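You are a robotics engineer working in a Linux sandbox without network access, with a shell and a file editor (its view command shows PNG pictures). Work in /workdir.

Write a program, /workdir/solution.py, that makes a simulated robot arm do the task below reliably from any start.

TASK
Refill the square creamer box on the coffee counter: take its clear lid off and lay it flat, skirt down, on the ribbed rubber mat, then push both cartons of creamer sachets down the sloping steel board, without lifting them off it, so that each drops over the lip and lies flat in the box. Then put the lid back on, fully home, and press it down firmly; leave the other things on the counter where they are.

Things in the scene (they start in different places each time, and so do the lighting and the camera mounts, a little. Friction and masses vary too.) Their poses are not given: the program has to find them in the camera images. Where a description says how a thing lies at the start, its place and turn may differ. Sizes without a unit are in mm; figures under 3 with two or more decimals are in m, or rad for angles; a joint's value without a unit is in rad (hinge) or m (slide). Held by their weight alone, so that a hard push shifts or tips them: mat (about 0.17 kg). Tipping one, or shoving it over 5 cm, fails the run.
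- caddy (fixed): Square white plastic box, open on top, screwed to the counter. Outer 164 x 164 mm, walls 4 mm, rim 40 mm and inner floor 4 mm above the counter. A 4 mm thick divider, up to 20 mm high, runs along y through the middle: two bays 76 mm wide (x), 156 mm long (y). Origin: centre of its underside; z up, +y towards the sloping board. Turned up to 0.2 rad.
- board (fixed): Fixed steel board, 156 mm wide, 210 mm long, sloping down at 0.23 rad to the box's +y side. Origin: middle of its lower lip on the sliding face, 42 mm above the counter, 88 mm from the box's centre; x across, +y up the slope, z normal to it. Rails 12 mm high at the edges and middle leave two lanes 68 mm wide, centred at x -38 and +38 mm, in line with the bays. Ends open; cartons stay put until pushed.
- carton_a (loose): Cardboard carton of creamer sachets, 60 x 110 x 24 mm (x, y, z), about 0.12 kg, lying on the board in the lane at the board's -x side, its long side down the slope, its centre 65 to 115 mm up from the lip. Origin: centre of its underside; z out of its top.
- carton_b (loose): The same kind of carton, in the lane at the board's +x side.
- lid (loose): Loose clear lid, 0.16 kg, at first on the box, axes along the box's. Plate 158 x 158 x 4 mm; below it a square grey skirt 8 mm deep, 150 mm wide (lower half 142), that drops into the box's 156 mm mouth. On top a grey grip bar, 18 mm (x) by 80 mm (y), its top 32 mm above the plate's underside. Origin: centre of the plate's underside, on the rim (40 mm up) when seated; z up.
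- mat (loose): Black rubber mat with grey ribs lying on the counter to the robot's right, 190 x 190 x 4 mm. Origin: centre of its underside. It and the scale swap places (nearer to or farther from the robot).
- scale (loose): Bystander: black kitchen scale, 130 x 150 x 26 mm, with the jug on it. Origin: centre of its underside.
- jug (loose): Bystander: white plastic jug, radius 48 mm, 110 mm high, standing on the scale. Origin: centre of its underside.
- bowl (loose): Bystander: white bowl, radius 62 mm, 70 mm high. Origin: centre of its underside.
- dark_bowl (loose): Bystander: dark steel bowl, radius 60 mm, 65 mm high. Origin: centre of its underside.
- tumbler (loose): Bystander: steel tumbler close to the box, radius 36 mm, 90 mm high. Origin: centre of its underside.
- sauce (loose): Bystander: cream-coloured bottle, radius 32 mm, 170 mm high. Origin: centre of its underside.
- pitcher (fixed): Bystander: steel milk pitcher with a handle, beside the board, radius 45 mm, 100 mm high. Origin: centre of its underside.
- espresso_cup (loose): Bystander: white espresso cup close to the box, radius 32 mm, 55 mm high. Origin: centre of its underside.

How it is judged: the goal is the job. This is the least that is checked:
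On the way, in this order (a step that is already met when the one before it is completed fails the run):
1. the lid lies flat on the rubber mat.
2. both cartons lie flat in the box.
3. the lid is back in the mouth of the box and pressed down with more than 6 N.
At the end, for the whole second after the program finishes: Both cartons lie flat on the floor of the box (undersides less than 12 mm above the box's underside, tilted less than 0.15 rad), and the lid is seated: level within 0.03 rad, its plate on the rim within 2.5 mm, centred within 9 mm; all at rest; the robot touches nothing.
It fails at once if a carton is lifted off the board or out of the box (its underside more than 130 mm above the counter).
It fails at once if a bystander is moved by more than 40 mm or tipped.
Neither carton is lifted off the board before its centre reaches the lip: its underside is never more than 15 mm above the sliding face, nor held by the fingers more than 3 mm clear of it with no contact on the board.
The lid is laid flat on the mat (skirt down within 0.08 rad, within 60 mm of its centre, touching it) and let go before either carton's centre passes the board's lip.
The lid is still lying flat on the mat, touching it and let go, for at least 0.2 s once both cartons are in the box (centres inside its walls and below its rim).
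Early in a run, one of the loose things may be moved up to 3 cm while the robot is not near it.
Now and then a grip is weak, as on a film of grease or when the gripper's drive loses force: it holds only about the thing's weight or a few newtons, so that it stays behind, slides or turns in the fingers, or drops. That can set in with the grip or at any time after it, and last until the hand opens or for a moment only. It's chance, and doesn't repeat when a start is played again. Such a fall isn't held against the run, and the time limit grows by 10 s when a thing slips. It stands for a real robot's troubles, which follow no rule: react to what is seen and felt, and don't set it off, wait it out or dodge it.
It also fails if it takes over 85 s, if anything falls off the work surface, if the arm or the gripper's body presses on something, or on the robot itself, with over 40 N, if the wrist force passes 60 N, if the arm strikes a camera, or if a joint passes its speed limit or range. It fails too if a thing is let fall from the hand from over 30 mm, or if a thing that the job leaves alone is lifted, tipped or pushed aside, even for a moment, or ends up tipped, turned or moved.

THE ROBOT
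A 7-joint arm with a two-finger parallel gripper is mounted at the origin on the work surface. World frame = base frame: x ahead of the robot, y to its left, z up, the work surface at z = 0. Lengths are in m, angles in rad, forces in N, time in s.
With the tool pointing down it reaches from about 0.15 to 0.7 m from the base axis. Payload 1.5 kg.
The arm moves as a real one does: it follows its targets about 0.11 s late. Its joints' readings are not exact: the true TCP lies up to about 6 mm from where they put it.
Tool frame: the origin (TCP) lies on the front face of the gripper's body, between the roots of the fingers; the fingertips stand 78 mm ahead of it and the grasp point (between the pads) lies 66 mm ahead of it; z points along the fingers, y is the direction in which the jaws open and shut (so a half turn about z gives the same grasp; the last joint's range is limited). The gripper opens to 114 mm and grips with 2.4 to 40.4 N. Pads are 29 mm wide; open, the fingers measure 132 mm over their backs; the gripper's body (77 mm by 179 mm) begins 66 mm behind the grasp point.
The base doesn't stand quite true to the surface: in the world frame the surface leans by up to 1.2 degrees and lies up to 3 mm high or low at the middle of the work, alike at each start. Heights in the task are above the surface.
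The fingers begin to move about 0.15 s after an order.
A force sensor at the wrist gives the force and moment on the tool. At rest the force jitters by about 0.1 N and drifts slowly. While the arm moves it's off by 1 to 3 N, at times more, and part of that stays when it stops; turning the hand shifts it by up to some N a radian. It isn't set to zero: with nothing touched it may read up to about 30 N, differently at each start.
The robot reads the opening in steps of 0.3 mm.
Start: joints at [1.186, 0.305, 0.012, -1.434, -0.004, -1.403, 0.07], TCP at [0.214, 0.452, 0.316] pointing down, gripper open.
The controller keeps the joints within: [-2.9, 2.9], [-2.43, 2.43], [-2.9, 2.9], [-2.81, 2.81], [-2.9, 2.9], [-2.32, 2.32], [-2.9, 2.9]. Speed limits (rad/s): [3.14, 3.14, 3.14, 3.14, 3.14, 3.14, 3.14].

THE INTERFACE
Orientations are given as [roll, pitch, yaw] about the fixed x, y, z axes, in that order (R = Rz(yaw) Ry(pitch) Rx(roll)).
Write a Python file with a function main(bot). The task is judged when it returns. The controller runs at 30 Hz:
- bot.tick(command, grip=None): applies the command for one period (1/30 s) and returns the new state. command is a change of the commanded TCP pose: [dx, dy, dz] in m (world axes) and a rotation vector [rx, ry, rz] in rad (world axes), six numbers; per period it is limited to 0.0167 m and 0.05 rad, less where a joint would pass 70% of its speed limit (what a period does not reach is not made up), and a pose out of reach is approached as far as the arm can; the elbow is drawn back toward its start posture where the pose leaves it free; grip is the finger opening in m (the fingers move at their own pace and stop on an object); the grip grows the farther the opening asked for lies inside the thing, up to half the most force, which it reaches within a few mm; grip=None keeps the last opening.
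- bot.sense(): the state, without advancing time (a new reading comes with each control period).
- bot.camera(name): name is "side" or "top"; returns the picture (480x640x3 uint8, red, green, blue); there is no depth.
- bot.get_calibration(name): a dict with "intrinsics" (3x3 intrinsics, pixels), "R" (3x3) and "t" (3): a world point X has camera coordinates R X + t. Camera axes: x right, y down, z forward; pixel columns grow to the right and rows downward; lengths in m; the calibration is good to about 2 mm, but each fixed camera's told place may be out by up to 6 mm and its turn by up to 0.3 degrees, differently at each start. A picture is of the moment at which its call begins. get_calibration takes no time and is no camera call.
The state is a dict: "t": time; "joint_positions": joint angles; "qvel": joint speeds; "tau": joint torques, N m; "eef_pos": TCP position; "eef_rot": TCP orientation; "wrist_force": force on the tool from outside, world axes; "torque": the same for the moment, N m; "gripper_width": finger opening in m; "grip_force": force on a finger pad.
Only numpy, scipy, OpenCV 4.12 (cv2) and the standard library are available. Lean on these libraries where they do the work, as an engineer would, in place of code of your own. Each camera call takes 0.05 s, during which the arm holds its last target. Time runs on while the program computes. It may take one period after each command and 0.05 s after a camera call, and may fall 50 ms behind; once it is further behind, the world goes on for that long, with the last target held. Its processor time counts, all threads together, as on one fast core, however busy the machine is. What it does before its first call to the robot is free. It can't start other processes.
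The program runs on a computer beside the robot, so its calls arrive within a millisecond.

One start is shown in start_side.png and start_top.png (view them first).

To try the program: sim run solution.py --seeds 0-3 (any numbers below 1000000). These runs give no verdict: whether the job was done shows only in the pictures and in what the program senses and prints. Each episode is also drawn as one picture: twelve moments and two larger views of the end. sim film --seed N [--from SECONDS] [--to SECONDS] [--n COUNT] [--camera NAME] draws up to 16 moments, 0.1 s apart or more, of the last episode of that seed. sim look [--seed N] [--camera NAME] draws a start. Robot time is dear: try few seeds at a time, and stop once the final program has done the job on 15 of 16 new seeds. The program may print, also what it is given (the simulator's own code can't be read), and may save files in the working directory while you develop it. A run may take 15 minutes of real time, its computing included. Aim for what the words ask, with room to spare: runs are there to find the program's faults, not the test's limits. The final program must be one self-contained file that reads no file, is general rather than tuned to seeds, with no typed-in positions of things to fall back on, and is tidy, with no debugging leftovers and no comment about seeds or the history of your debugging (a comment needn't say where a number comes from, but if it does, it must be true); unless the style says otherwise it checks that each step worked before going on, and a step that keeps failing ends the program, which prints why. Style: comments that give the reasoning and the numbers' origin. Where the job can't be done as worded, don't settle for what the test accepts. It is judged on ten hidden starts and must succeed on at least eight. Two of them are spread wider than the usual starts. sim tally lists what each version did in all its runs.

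View /workdir/start_side.png

View /workdir/start_top.png

```bash
cd /workdir; ls -la; sim --help; sim run --help; sim look --help; sim film --help; nproc; python3 -c "import numpy,scipy,cv2;print(numpy.__version__,scipy.__version__,cv2.__version__)"
```

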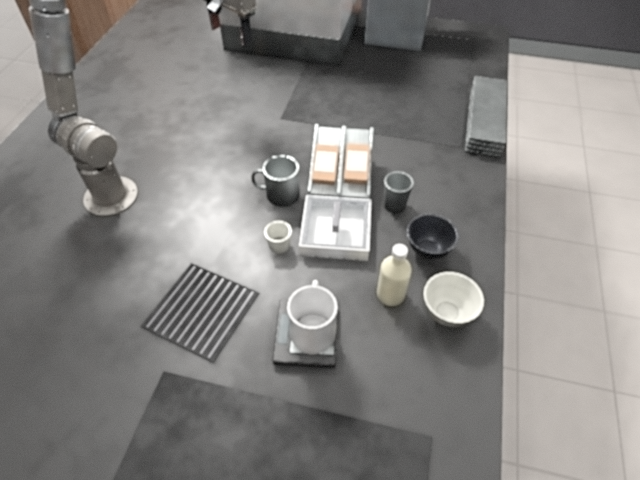

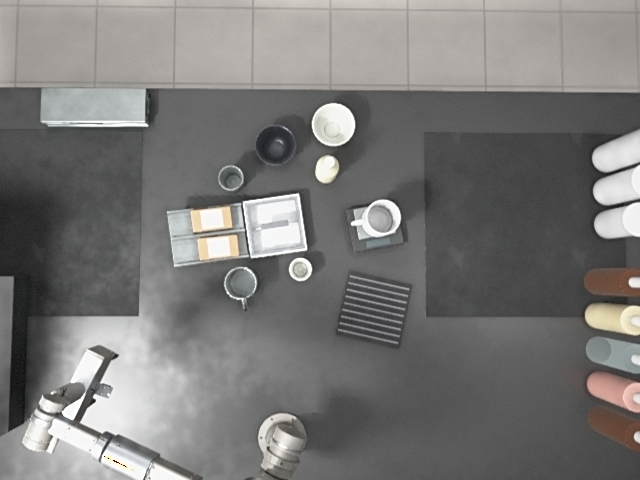

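```text
total 752
drwxr-xr-x  3 agent agent   4096 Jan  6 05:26 .
drwxr-xr-x 23 root  root    4096 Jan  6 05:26 ..
drwxr-xr-x  2 agent agent   4096 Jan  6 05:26 pics
-rw-r--r--  1 agent agent 378688 Jan  1  1970 start_side.png
-rw-r--r--  1 agent agent 375548 Jan  1  1970 start_top.png
usage: sim [-h] {run,look,film,tally} ...

positional arguments:
  {run,look,film,tally}

options:
  -h, --help            show this help message and exit
usage: sim run [-h] [--seeds SEEDS] [--film] program

positional arguments:
  program

options:
  -h, --help     show this help message and exit
  --seeds SEEDS
  --film
usage: sim look [-h] [--seed SEED] [--camera CAMERA]

options:
  -h, --help       show this help message and exit
  --seed SEED
  --camera CAMERA
usage: sim film [-h] [--seed SEED] [--from START] [--to STOP] [--n N]
                [--camera CAMERA]

options:
  -h, --help       show this help message and exit
  --seed SEED
  --from START
  --to STOP
  --n N
  --camera CAMERA
4
2.3.5 1.16.1 4.12.0
```

```bash
cd /workdir; sim look --seed 1; sim look --seed 2 --camera top; ls pics; sim tally
mkdir -p dev data; cat > dev/grab.py <<'E'
import numpy as np, cv2, pickle, time, os
def main(bot):
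    s=bot.sense()
    d={}
    for n in ("top","side"):
        d[n]=[bot.camera(n) for _ in range(4)]
        d[n+"_cal"]=bot.get_calibration(n)
    d['s']=s
    k=len([f for f in os.listdir('/workdir/data') if f.startswith('g')])
    pickle.dump(d,open(f'/workdir/data/g{k:02d}_{int(d["top"][0].sum())}.pkl','wb'))
    print(s, d['top_cal'], d['side_cal'])
E
time sim run dev/grab.py --seeds 0-1; ls data pics
```

```text
picture: /workdir/pics/look_1.png
picture: /workdir/pics/look_2.png
look_1.png
look_2.png
no runs yet
seed 0: ran (1.7 s)
  peaks (forces smoothed over 0.04 s; joint_speed as a share of its limit): {'wrist_N': 0.06, 'joint_speed': 0.0}
  printed:
    {'t': 0.0, 'joint_positions': array([ 1.18720134e+00,  3.04899103e-01,  1.45824164e-02, -1.43877177e+00,
            1.25110530e-03, -1.39996297e+00,  6.92469599e-02]), 'qvel': array([-1.24483101e-03, -9.49899410e-04, -8.41628609e-04, -8.49227097e-05,
           -2.53842652e-03,  3.55328922e-03, -1.29857527e-03]), 'tau': array([-9.32013911e-02, -2.00734168e+01, -6.76394870e-01,  8.27088135e+00,
           -4.38524303e-01, -3.37201258e-02,  8.10235662e-03]), 'eef_pos': array([0.21115693, 0.45239792, 0.31426574]), 'eef_rot': array([-3.13613537e+00,  2.39512995e-03,  1.13166130e+00]), 'wrist_force': array([  5.80156941,  11.22414756, -18.80513714]), 'torque': array([ 0.26094421, -0.337818  , -0.12288172]), 'grip_force': 0.0, 'gripper_width': 0.11420499999999999} {'intrinsics': array([[612.28825725,   0.        , 305.53403299],
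           [  0.        , 612.28825725, 231.7951472 ],
           [  0.        ,   0.        ,   1.        ]]), 'R': array([[ 0.01111448, -0.99991831, -0.00631209],
           [-0.99722619, -0.01061951, -0.0736692 ],
           [ 0.07359615,  0.00711338, -0.99726276]]), 't': array([-0.06188741,  0.59490631,  1.75343213])} {'intrinsics': array([[499.84427449,   0.        , 317.7502011 ],
           [  0.        , 499.84427449, 237.03471755],
           [  0.        ,   0.        ,   1.        ]]), 'R': array([[ 0.98285714,  0.18420864, -0.00768232],
           [ 0.13677953, -0.75646886, -0.63956721],
           [-0.12362524,  0.62755242, -0.76869679]]), 't': array([-0.57209474, -0.08188391,  1.31687964])}
seed 1: ran (1.7 s)
  peaks (forces smoothed over 0.04 s; joint_speed as a share of its limit): {'wrist_N': 0.06, 'joint_speed': 0.0}
  printed:
    {'t': 0.0, 'joint_positions': array([ 1.18721829e+00,  3.04914640e-01,  1.45587741e-02, -1.43878865e+00,
            1.25589428e-03, -1.39991813e+00,  6.92134512e-02]), 'qvel': array([-0.0009985 , -0.00032432,  0.00237219,  0.00137234, -0.00232698,
            0.00227466, -0.00081598]), 'tau': array([-9.26746687e-02, -2.00694975e+01, -6.74510712e-01,  8.27554686e+00,
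           -4.35033027e-01, -3.22148342e-02,  8.04099068e-03]), 'eef_pos': array([0.21115985, 0.45240313, 0.31425224]), 'eef_rot': array([-3.13613660e+00,  2.38249728e-03,  1.13168821e+00]), 'wrist_force': array([  1.69177624, -10.64788069,  -4.8477444 ]), 'torque': array([-0.11175797,  0.03839199, -0.13843013]), 'grip_force': 0.0, 'gripper_width': 0.11420499999999999} {'intrinsics': array([[612.28825725,   0.        , 305.53403299],
           [  0.        , 612.28825725, 231.7951472 ],
           [  0.        ,   0.        ,   1.        ]]), 'R': array([[ 0.01429624, -0.99985466,  0.0092887 ],
           [-0.99698752, -0.01496227, -0.07610527],
           [ 0.07623319, -0.0081727 , -0.99705652]]), 't': array([-0.0703587 ,  0.59718859,  1.73308289])} {'intrinsics': array([[499.84427449,   0.        , 317.7502011 ],
           [  0.        , 499.84427449, 237.03471755],
           [  0.        ,   0.        ,   1.        ]]), 'R': array([[ 0.97372563,  0.22770396, -0.00305106],
           [ 0.17048901, -0.73780988, -0.65312332],
           [-0.15096987,  0.63544274, -0.75724541]]), 't': array([-0.55122523, -0.0865521 ,  1.33318885])}
2 run
data:
g00_105656148.pkl
g01_109202814.pkl

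pics:
look_1.png
look_2.png

real	0m3.751s
user	0m0.023s
sys	0m0.008s
```

View /workdir/pics/look_1.png

View /workdir/pics/look_2.png

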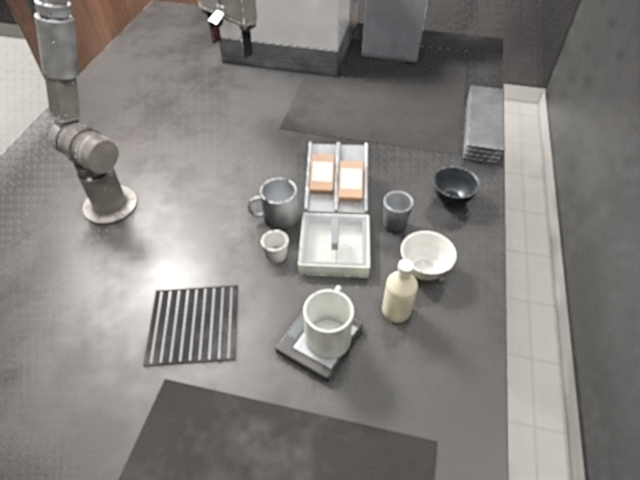

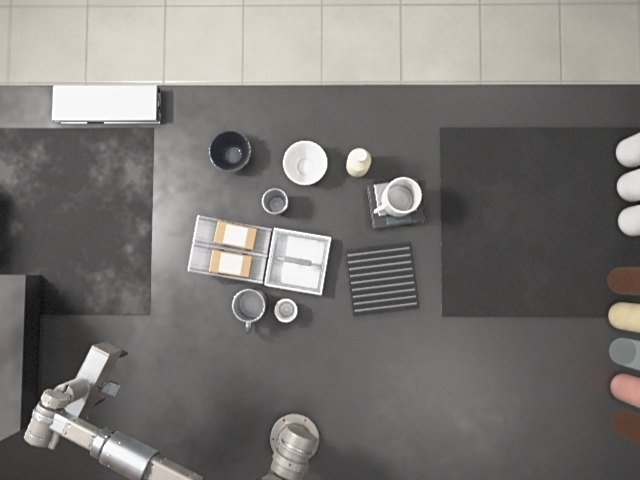

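```bash
cd /workdir; sed -i '/print(s/d' dev/grab.py; sim run dev/grab.py --seeds 2-7 >/dev/null; sim run dev/grab.py --seeds 8-13 > /dev/null; sim run dev/grab.py --seeds 14-19 > /dev/null; ls data
cat > dev/mont.py <<'E'
import pickle,glob,cv2,numpy as np
fs=sorted(glob.glob('data/g*.pkl'))
for cam,sl in (('top',np.s_[80:380,140:460]),('side',np.s_[100:400,130:500])):
    ims=[pickle.load(open(f,'rb'))[cam][0][sl][...,::-1] for f in fs]
    cv2.imwrite(f'pics/m_{cam}.png',np.vstack([np.hstack(ims[i:i+5]) for i in range(0,20,5)]))
d=pickle.load(open(fs[0],'rb'))
a=cv2.resize(d['top'][0][160:310,150:330,::-1],None,fx=5,fy=5,interpolation=cv2.INTER_CUBIC)
b=cv2.resize(d['side'][0][115:265,260:420,::-1],None,fx=5,fy=5,interpolation=cv2.INTER_CUBIC)
cv2.imwrite('pics/z.png',np.hstack([a,b]))
print(np.std(np.array(d['top'],float),axis=0).mean())
E
python3 dev/mont.py
```

View /workdir/pics/m_top.png

View /workdir/pics/m_side.png

View /workdir/pics/z.png

```text
g00_105656148.pkl
g01_109202814.pkl
g02_109737533.pkl
g03_107755892.pkl
g04_109978913.pkl
g05_107998342.pkl
g06_97669883.pkl
g07_107416623.pkl
g08_99929984.pkl
g09_117269331.pkl
g10_112650052.pkl
g11_106284659.pkl
g12_113154211.pkl
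g13_109709384.pkl
g14_112500767.pkl
g15_112757033.pkl
g16_118454955.pkl
g17_104324757.pkl
g18_109153950.pkl
g19_103781271.pkl
1.2327959380968472
```

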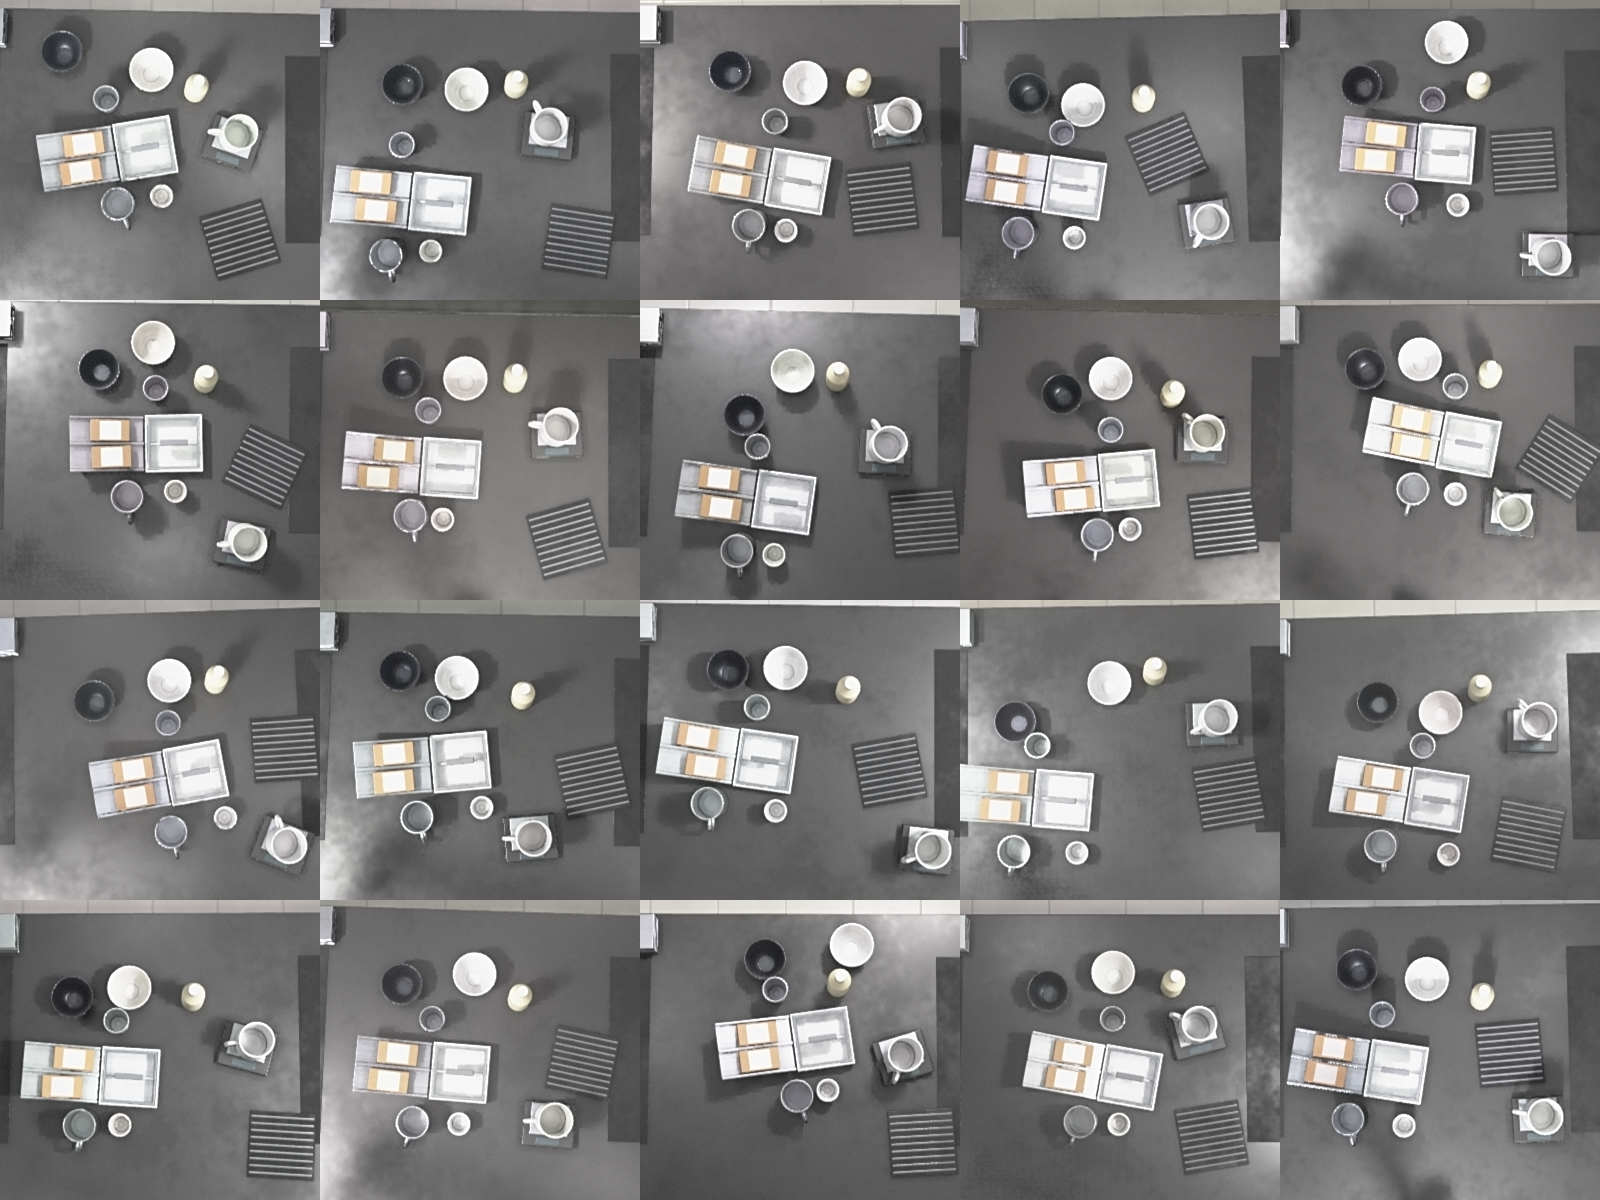

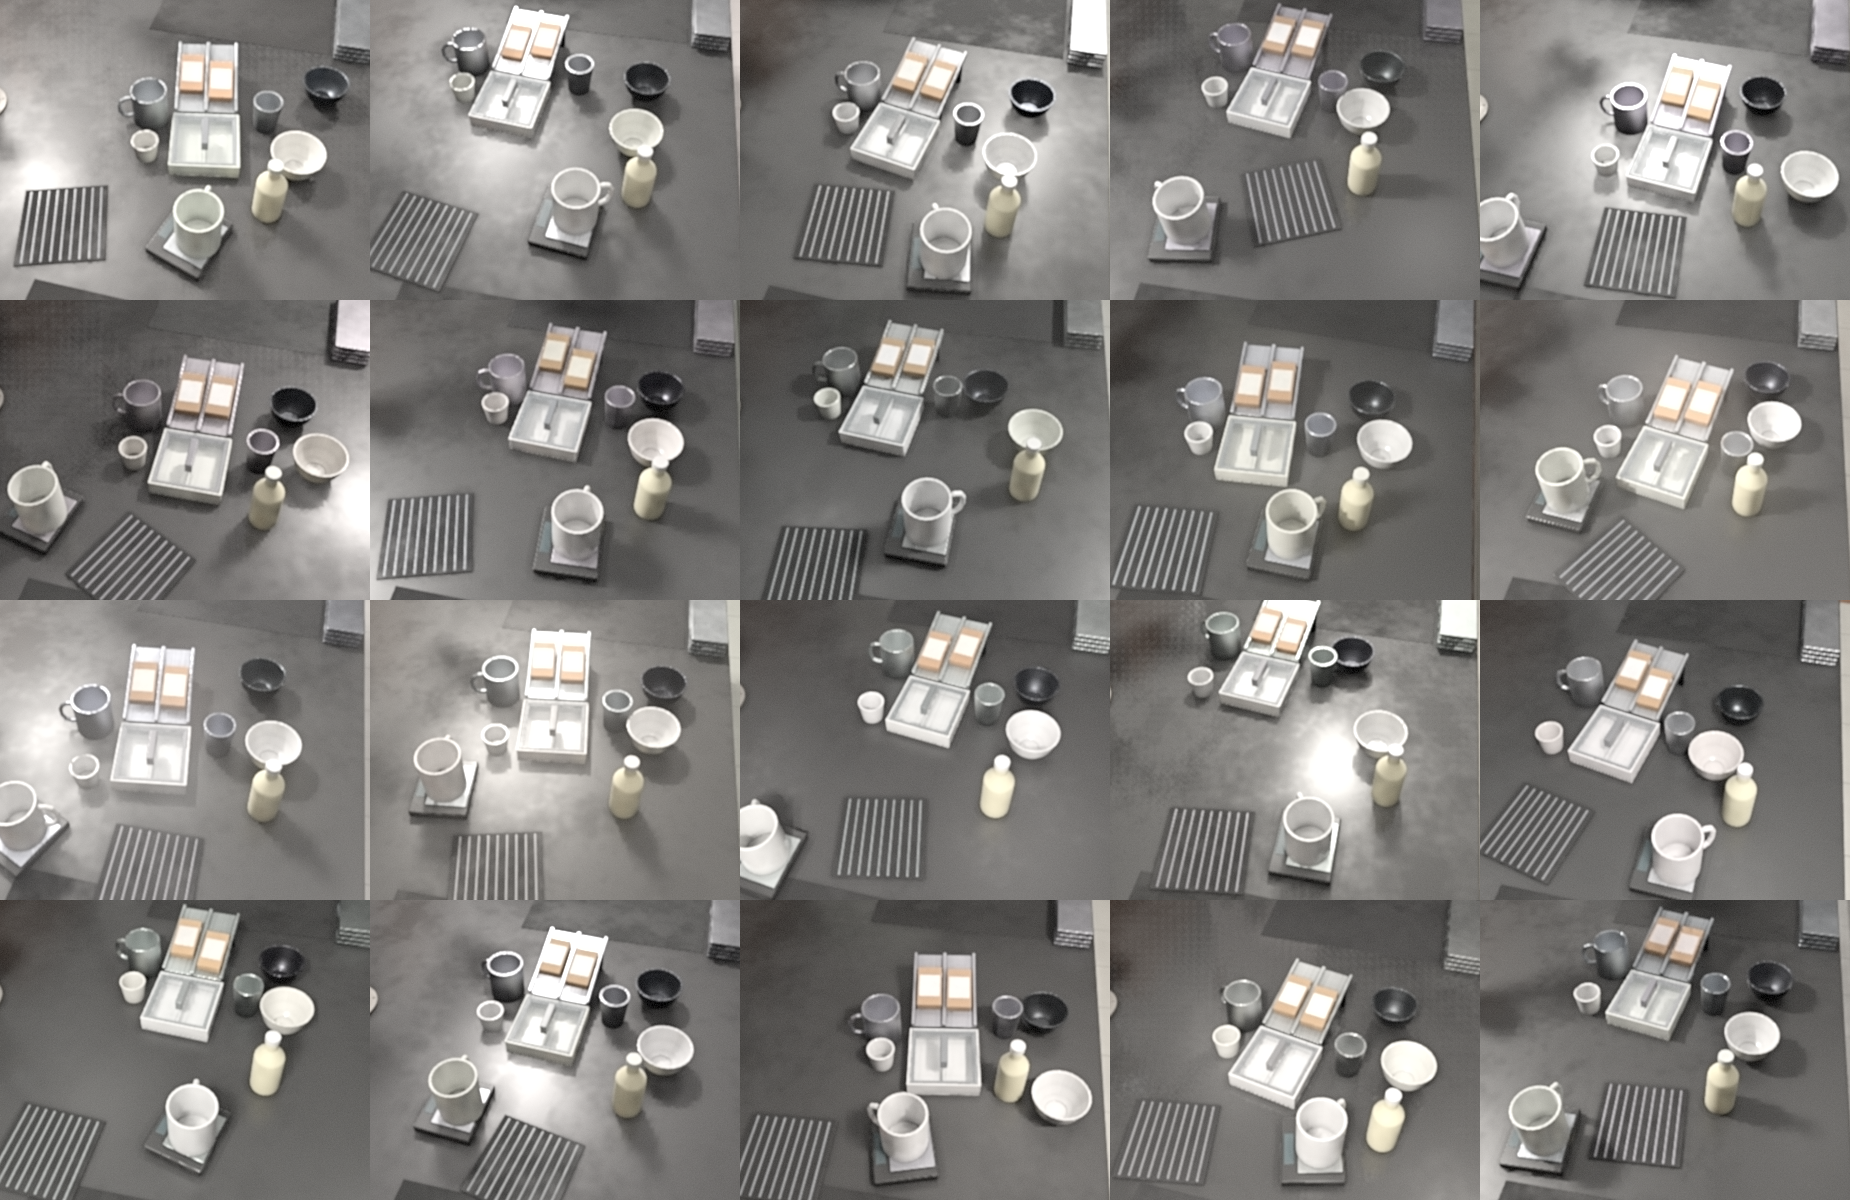

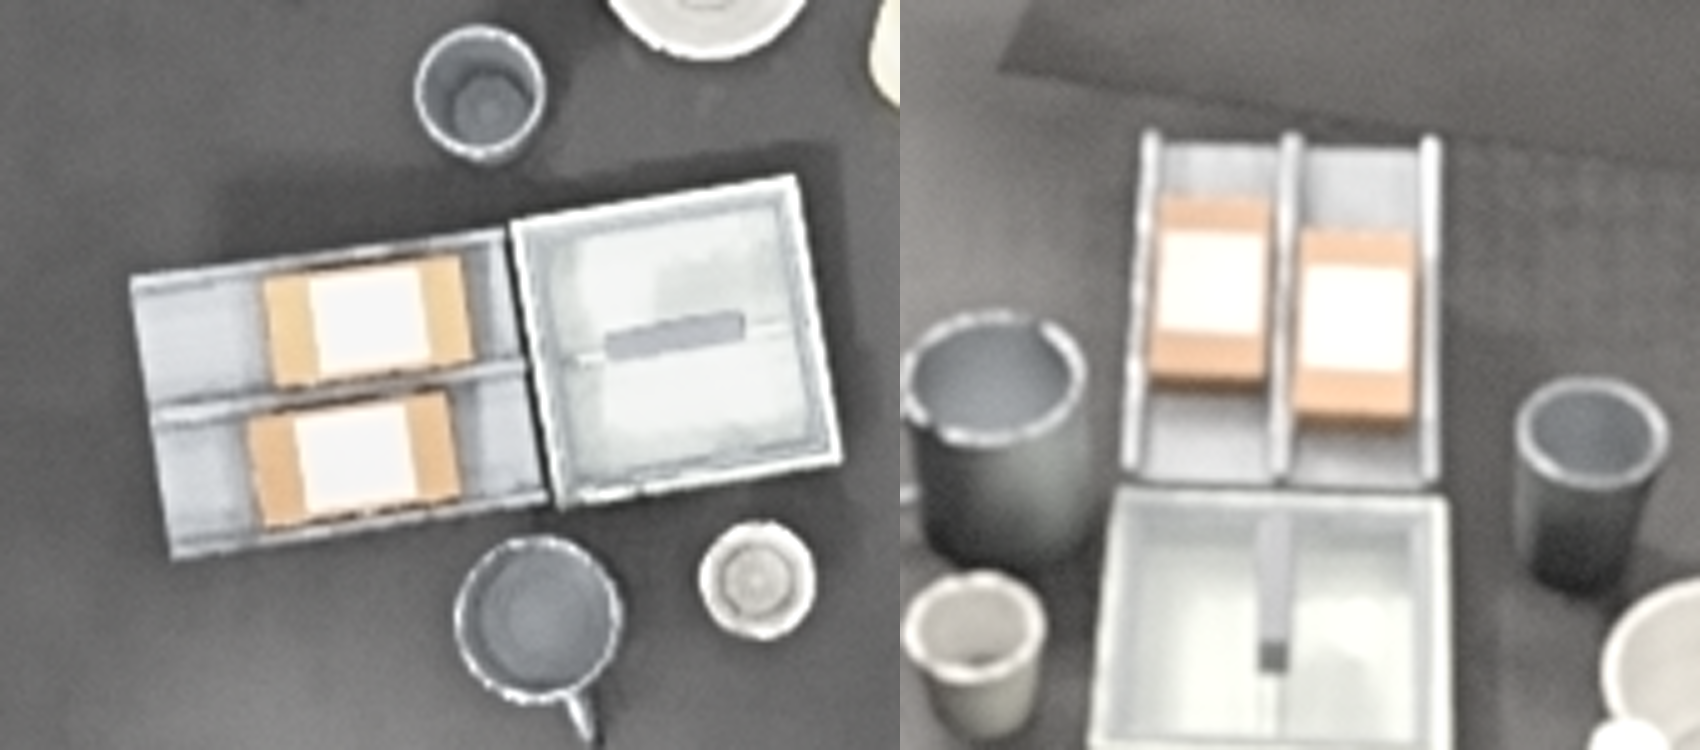

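```bash
cd /workdir; cat > dev/z2.py <<'E'
import pickle,glob,cv2,numpy as np
fs=sorted(glob.glob('data/g*.pkl'))
d=pickle.load(open(fs[0],'rb'))
a=cv2.resize(d['top'][0][330:480,0:160,::-1],None,fx=5,fy=5,interpolation=cv2.INTER_CUBIC)
b=cv2.resize(d['top'][0][260:410,300:450,::-1],None,fx=5,fy=5,interpolation=cv2.INTER_CUBIC)
cv2.imwrite('pics/z.png',np.hstack([a,b]))
for f in fs[:8]:
    d=pickle.load(open(f,'rb'))
    print([(-d[c+'_cal']['R'].T@d[c+'_cal']['t']).round(3) for c in ('top','side')])
E
python3 dev/z2.py
```

View /workdir/pics/z.png

```text
[array([ 0.464, -0.047,  1.774]), array([ 0.753, -0.786,  0.951])]
[array([ 0.465, -0.068,  1.792]), array([ 0.736, -0.783,  0.956])]
[array([ 0.462, -0.076,  1.775]), array([ 0.738, -0.775,  0.96 ])]
[array([ 0.481, -0.077,  1.798]), array([ 0.729, -0.774,  0.949])]
[array([ 0.468, -0.068,  1.805]), array([ 0.743, -0.786,  0.97 ])]
[array([ 0.491, -0.08 ,  1.808]), array([ 0.754, -0.772,  0.948])]
[array([ 0.46 , -0.063,  1.772]), array([ 0.738, -0.759,  0.942])]
[array([ 0.449, -0.068,  1.782]), array([ 0.729, -0.789,  0.949])]
```

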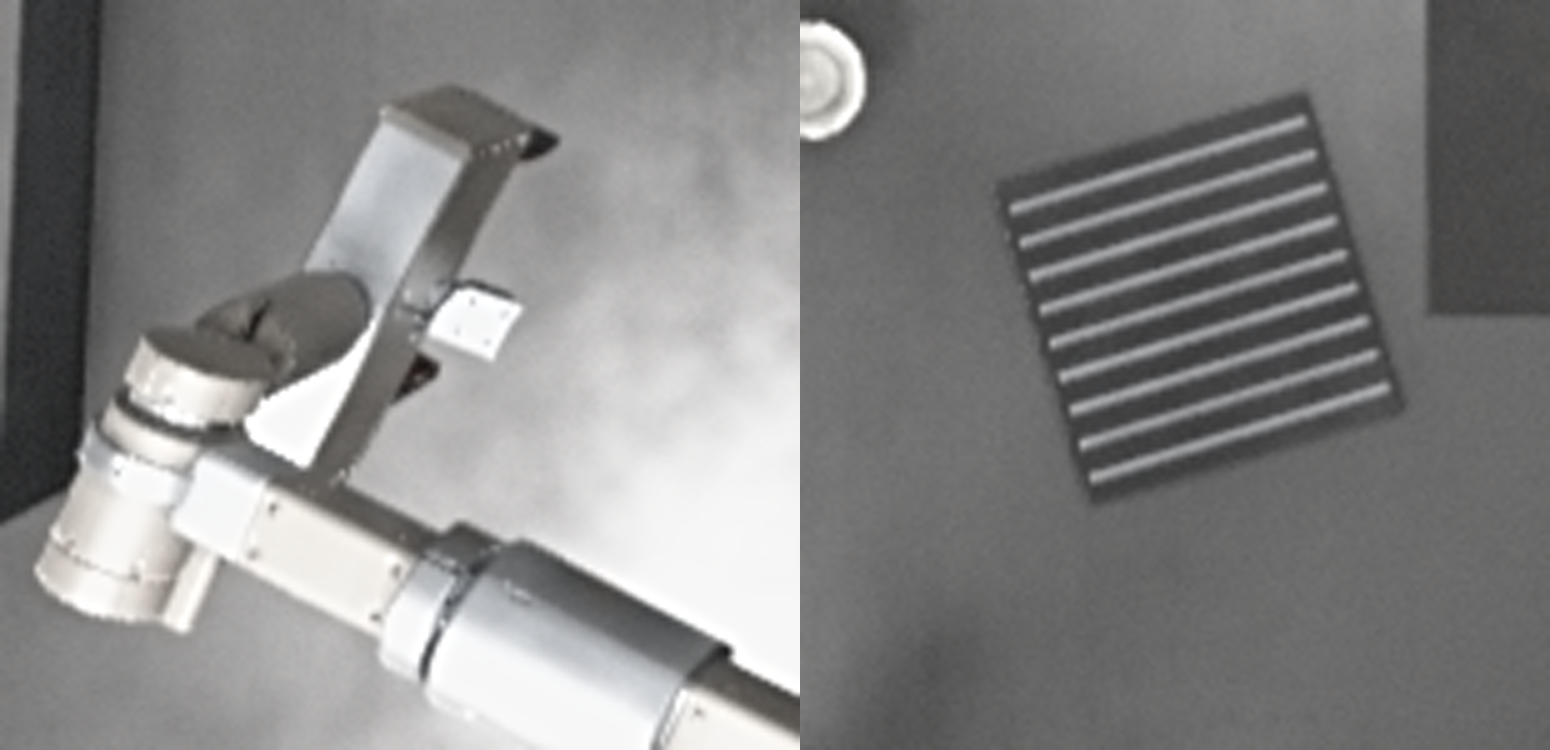

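```bash
cd /workdir; cat > dev/vis.py <<'E'
import cv2
import numpy as np
from scipy.ndimage import map_coordinates
from scipy.optimize import least_squares
from scipy.spatial.transform import Rotation
cv2.setNumThreads(1)
SLOPE=0.23
def rz(a): return Rotation.from_euler('z',a).as_matrix()
class View:
    def __init__(s,rgb,cal):
        s.rgb=rgb; s.grey=cv2.cvtColor(rgb,cv2.COLOR_RGB2GRAY).astype(np.float32)
        s.P=cal['intrinsics']@np.c_[cal['R'],cal['t']]
        s.eye=-cal['R'].T@cal['t']
    def project(s,X):
        h=X@s.P[:,:3].T+s.P[:,3]
        return h[...,:2]/h[...,2:]
    def sample(s,uv,img=None):
        return map_coordinates(s.grey if img is None else img,[uv[...,1],uv[...,0]],order=1,mode='nearest')
    def plan(s,img,origin,axes,shape):
        H=s.P@np.r_[np.c_[axes[1],axes[0],origin],[[0,0,1]]]
        return cv2.warpPerspective(img,H,shape[::-1],flags=cv2.INTER_LINEAR|cv2.WARP_INVERSE_MAP,borderMode=cv2.BORDER_REPLICATE)
RES=0.003
AREA=np.array([[0.0,-0.6],[0.9,0.6]])
def area(view,z,img=None):
    shape=tuple(((AREA[1]-AREA[0])/RES).round().astype(int))
    return view.plan(view.grey if img is None else img,np.r_[AREA[0],z],RES*np.eye(3)[:2],shape)
def grid(half,yaw):
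    n=int(half/RES); a=np.arange(-n,n+1)*RES
    X,Y=np.meshgrid(a,a,indexing='ij')
    c,s=np.cos(yaw),np.sin(yaw)
    return c*X+s*Y,-s*X+c*Y
def rect(x,y,hx,hy):
    return (np.clip((hx-abs(x))/RES+.5,0,1)*np.clip((hy-abs(y))/RES+.5,0,1)).astype(np.float32)
def best(img,tmpl,yaws):
    out=[]
    for yaw in yaws:
        t=tmpl(yaw)
        m=cv2.matchTemplate(img,t,cv2.TM_CCORR)/np.abs(t).sum()
        _,v,_,(c,r)=cv2.minMaxLoc(m)
        out.append((v,*(AREA[0]+RES*(np.array([r,c])+t.shape[0]//2)),yaw))
    return max(out)
def band(img,a,b):
    return cv2.GaussianBlur(img,(0,0),a)-cv2.GaussianBlur(img,(0,0),b)
def coarse_box(v):
    img=np.tanh(band(area(v,.04),1,4)/15)
    def t(yaw):
        x,y=grid(.33,yaw)
        return band(rect(x,y,.082,.082)+rect(x,y-.193,.080,.105),1,4)
    img=cv2.copyMakeBorder(img,0,0,0,0,0)
    return best(img,t,np.arange(-.42,.43,.04))
def coarse_mat(v):
    img=np.tanh(band(area(v,.004),.7,3)/8)
    def t(yaw):
        x,y=grid(.135,yaw)
        return band(sum(rect(x-k*.02,y,.002,.088) for k in range(-4,5)),.7,3)
    return best(img,t,np.arange(-np.pi/2,np.pi/2,.06))
E
cat > dev/t1.py <<'E'
import sys,pickle,glob,time
sys.path.insert(0,'dev')
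from vis import *
ims=[]
for f in sorted(glob.glob('data/g*.pkl')):
    d=pickle.load(open(f,'rb'))
    v=View(d['top'][0],d['top_cal'])
    t=time.process_time(); b=coarse_box(v); t1=time.process_time(); m=coarse_mat(v)
    print(np.round(b,3),np.round(m,3),round(t1-t,2),round(time.process_time()-t1,2))
    R=rz(m[3]); ims.append(v.plan(v.rgb,np.r_[m[1:3],.004]-R@[.12,.12,0],.001*R.T[:2],(240,240)))
cv2.imwrite('pics/z.png',np.vstack([np.hstack(ims[i:i+5]) for i in range(0,20,5)])[...,::-1])
a=np.mean(ims,axis=(0,3)); p=a[:,60:180].mean(1); print([i-120 for i in range(1,239) if p[i]>p[i-1] and p[i]>p[i+1] and p[i]>100]); print(a[118:123].mean(0).round()[15:45])
E
python3 dev/t1.py
```

View /workdir/pics/z.png

```text
[ 0.258  0.522 -0.018  0.18 ] [ 0.895  0.351 -0.276  0.289] 0.12 0.12
[ 0.547  0.447  0.075 -0.06 ] [ 0.898  0.342 -0.33  -0.131] 0.11 0.12
[ 0.511  0.504 -0.003 -0.18 ] [ 0.892  0.453 -0.243  0.109] 0.1 0.11
[ 0.616  0.51   0.087 -0.18 ] [ 0.843  0.603 -0.18   0.349] 0.1 0.11
[ 0.286  0.495 -0.054 -0.1  ] [ 0.875  0.561 -0.291  0.049] 0.1 0.12
[ 0.282  0.51  -0.087  0.02 ] [ 0.922  0.537 -0.357 -0.431] 0.1 0.11
[ 0.62   0.564  0.033 -0.06 ] [ 0.926  0.369 -0.306  0.289] 0.1 0.11
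[ 0.558  0.456  0.021 -0.1  ] [ 0.906  0.411 -0.384  0.109] 0.1 0.12
[ 0.694  0.513 -0.063  0.1  ] [ 0.853  0.393 -0.342  0.109] 0.1 0.12
[ 0.343  0.567 -0.186 -0.22 ] [ 0.889  0.552 -0.369 -0.551] 0.1 0.12
[ 0.623  0.531 -0.108  0.14 ] [ 0.879  0.597 -0.375  0.049] 0.1 0.12
[0.301 0.567 0.033 0.02 ] [ 0.92   0.537 -0.357  0.229] 0.1 0.12
[ 0.612  0.558  0.075 -0.14 ] [ 0.848  0.534 -0.276  0.169] 0.1 0.12
[ 0.518  0.456  0.147 -0.1  ] [ 0.875  0.465 -0.342  0.169] 0.11 0.11
[ 0.603  0.471 -0.024 -0.18 ] [ 0.849  0.363 -0.288 -0.191] 0.09 0.1
[ 0.621  0.531  0.063 -0.06 ] [ 0.888  0.336 -0.369 -0.071] 0.09 0.1
[ 0.561  0.525  0.024 -0.06 ] [ 0.903  0.564 -0.339 -0.191] 0.09 0.1
[ 0.237  0.558 -0.093  0.14 ] [ 0.874  0.354 -0.375  0.049] 0.09 0.12
[ 0.639  0.537 -0.072 -0.18 ] [ 0.898  0.366 -0.306  0.169] 0.11 0.11
[ 0.621  0.531  0.09  -0.18 ] [ 0.838  0.579 -0.24   0.049] 0.11 0.11
[-117, -80, -60, -40, -20, 0, 20, 40, 60, 80, 117]
[ 99.  99.  98.  97.  95.  93.  91.  88.  86.  85.  85.  86.  90.  95.
 100. 105. 112. 117. 123. 128. 133. 137. 140. 142. 142. 143. 143. 143.
 143. 143.]
```

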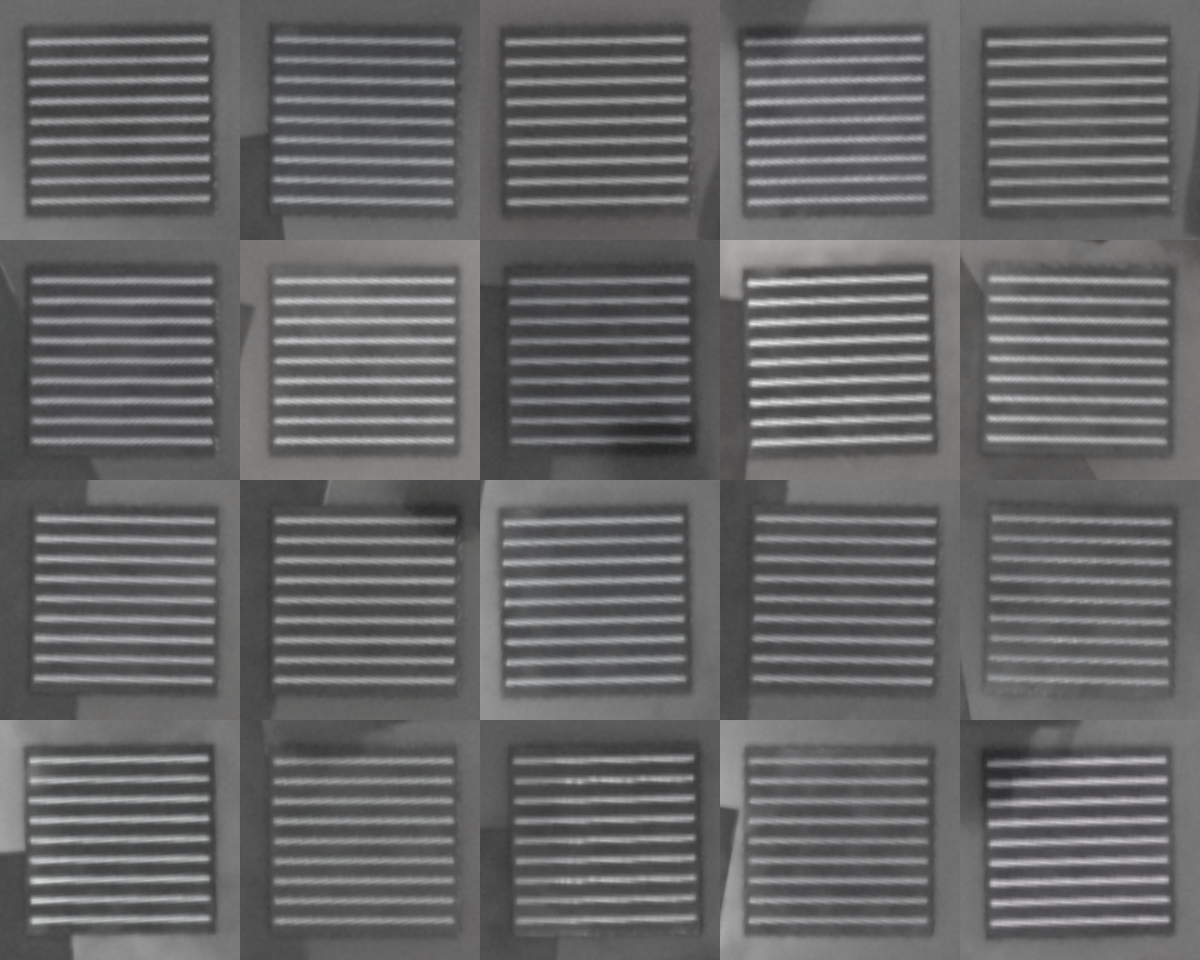

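```bash
cd /workdir; sed -i 's/AREA=np.array.*/AREA=np.array([[-0.03,-0.69],[1.05,0.69]])/' dev/vis.py; cat >> dev/vis.py <<'E'
BOARD_R=Rotation.from_euler('x',SLOPE).as_matrix()
def on_board(p): return np.asarray(p)@BOARD_R.T+[0,.088,.042]
def edge(a,b,n,step=.008):
    a,b=np.array(a,float),np.array(b,float)
    k=max(2,int(np.linalg.norm(b-a)/step))
    p=np.linspace(a,b,k)
    d=(b-a)/np.linalg.norm(b-a)
    return np.c_[p,np.tile(d,(k,1)),np.tile(n,(k,1))]
def box_edges(eye):
    E=[]
    for n in ([1,0,0],[-1,0,0],[0,-1,0]):
        n=np.array(n,float); t=np.cross([0,0,1],n)
        z=0 if eye@n>.082 else .04
        c=.082*n+[0,0,z]
        E.append(edge(c-.07*t,c+.07*t,n))
    for s in (1,-1):
        if eye[0]*s<.12:
            E.append(edge(on_board([s*.078,.01,.012]),on_board([s*.078,.2,.012]),[s,0,0]))
    E.append(edge(on_board([-.065,.21,0]),on_board([.065,.21,0]),[0,1,0]))
    return np.vstack(E)
def place(p,X): return X@rz(p[2]).T+[p[0],p[1],0]
def fit(v,model,p,reach=(5,2.5,2)):
    p=np.array(p,float)
    for r in reach:
        E=model(rz(p[2]).T@(v.eye-[p[0],p[1],0]))
        uv=v.project(place(p,E[:,:3]))
        t=v.project(place(p,E[:,:3]+1e-3*E[:,3:6]))-uv
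        o=v.project(place(p,E[:,:3]+1e-3*E[:,6:9]))-uv
        n=np.c_[t[:,1],-t[:,0]]; n/=np.linalg.norm(n,axis=1)[:,None]; n*=np.sign((n*o).sum(1))[:,None]
        s=np.arange(-r,r+.01,.125)
        q=uv[:,None]+s[None,:,None]*n[:,None]
        g=v.sample(q-.7*n[:,None])-v.sample(q+.7*n[:,None])
        k=g.argmax(1); w=np.clip(g.max(1)/30,0,1)
        hit=uv+s[k,None]*n
        f=lambda p:w*((v.project(place(p,E[:,:3]))-hit)*n).sum(1)
        p=least_squares(f,p,loss='cauchy',f_scale=.5,x_scale=[.001,.001,.01]).x
    return p,np.mean((abs(f(p))<.8)&(w>.5))
E
cat > dev/t1.py <<'E'
import sys,pickle,glob,time
sys.path.insert(0,'dev')
from vis import *
ims=[]
for f in sorted(glob.glob('data/g*.pkl')):
    d=pickle.load(open(f,'rb'))
    v=View(d['top'][0],d['top_cal']); w=View(d['side'][0],d['side_cal'])
    t=time.process_time(); b=coarse_box(v); t1=time.process_time()
    p,q=fit(v,box_edges,b[1:]); p2,q2=fit(w,box_edges,p,(8,4,2,2))
    print(np.round(b,3),p.round(4),round(q,2),((p2-p)*1000).round(1),round(q2,2),round(t1-t,2),round(time.process_time()-t1,2))
    R=rz(p[2]); im=v.plan(v.rgb,np.r_[p[:2],.04]-R@[.12,.12,0],.001*R.T[:2],(240,440))
    cv2.rectangle(im,(38,38),(202,202),(255,0,0),1); ims.append(im)
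cv2.imwrite('pics/z.png',np.vstack([np.hstack(ims[i:i+4]) for i in range(0,20,4)])[...,::-1])
E
python3 dev/t1.py
```

View /workdir/pics/z.png

```text
[0.64  0.609 0.    0.18 ] [ 0.6083 -0.0026  0.1815] 1.0 [  1.4 -12.6  -7.4] 0.72 0.14 0.03
[ 0.547  0.447  0.075 -0.06 ] [ 0.4463  0.0752 -0.0868] 0.95 [-3.9  4.5 15.2] 0.61 0.13 0.02
[ 0.511  0.504 -0.003 -0.18 ] [ 0.5033 -0.0051 -0.1699] 0.72 [ 3.3  1.6 -2.8] 0.77 0.12 0.03
[ 0.616  0.51   0.087 -0.18 ] [ 0.5112  0.0859 -0.1707] 0.95 [-1.1 -5.  -2. ] 0.61 0.15 0.02
[ 0.598  0.585 -0.063 -0.1  ] [ 0.5848 -0.0637 -0.0905] 1.0 [-3.   8.6 13.1] 0.78 0.11 0.02
[ 0.567  0.6   -0.084  0.02 ] [ 0.6005 -0.0861  0.0315] 0.95 [ 5.5  4.8 -2.7] 0.94 0.11 0.02
[ 0.62   0.564  0.033 -0.06 ] [ 0.5638  0.0324 -0.0463] 0.99 [-0.3 10.3 -8.8] 0.93 0.12 0.02
[ 0.558  0.456  0.021 -0.1  ] [ 0.4559  0.02   -0.108 ] 0.99 [-5.7  4.3 -0.9] 0.72 0.12 0.03
[ 0.694  0.513 -0.063  0.1  ] [ 0.5126 -0.0641  0.1128] 0.91 [ 0.1 -3.3 -1. ] 0.98 0.17 0.02
[ 0.706  0.591 -0.102 -0.18 ] [ 0.59   -0.1033 -0.1844] 0.96 [ 6.6  0.8 -4.7] 0.61 0.11 0.02
[ 0.623  0.531 -0.108  0.14 ] [ 0.5331 -0.1094  0.1506] 1.0 [3.5 5.6 5.2] 0.75 0.13 0.03
[0.604 0.582 0.033 0.1  ] [0.5833 0.0308 0.1083] 0.97 [-10.    4.4   8.8] 0.47 0.12 0.02
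[ 0.612  0.558  0.075 -0.14 ] [ 0.5576  0.0753 -0.1296] 1.0 [-6.2 -7.8  2.6] 0.68 0.12 0.03
[ 0.518  0.456  0.147 -0.1  ] [ 0.4565  0.1458 -0.0976] 0.99 [-14.8   1.4   1.4] 0.6 0.12 0.03
[ 0.603  0.471 -0.024 -0.18 ] [ 0.47   -0.0254 -0.1831] 0.99 [ 1.2 -2.1  0.3] 0.94 0.12 0.02
[ 0.621  0.531  0.063 -0.06 ] [ 0.5294  0.0629 -0.0653] 0.97 [ 5.3 -0.  -0.8] 0.8 0.12 0.02
[ 0.561  0.525  0.024 -0.06 ] [ 0.525   0.0222 -0.0569] 0.97 [ 4.5  3.5 11. ] 0.67 0.12 0.02
[ 0.658  0.651 -0.081  0.14 ] [ 0.6494 -0.0806  0.1471] 1.0 [ -0.1 -10.3   8.6] 0.78 0.12 0.02
[ 0.639  0.537 -0.072 -0.18 ] [ 0.5384 -0.071  -0.1731] 1.0 [-3.6 -7.1 -2.7] 0.77 0.12 0.02
[ 0.621  0.531  0.09  -0.18 ] [ 0.5318  0.0878 -0.1654] 0.96 [-4.   4.8 -3.7] 0.63 0.11 0.02
```

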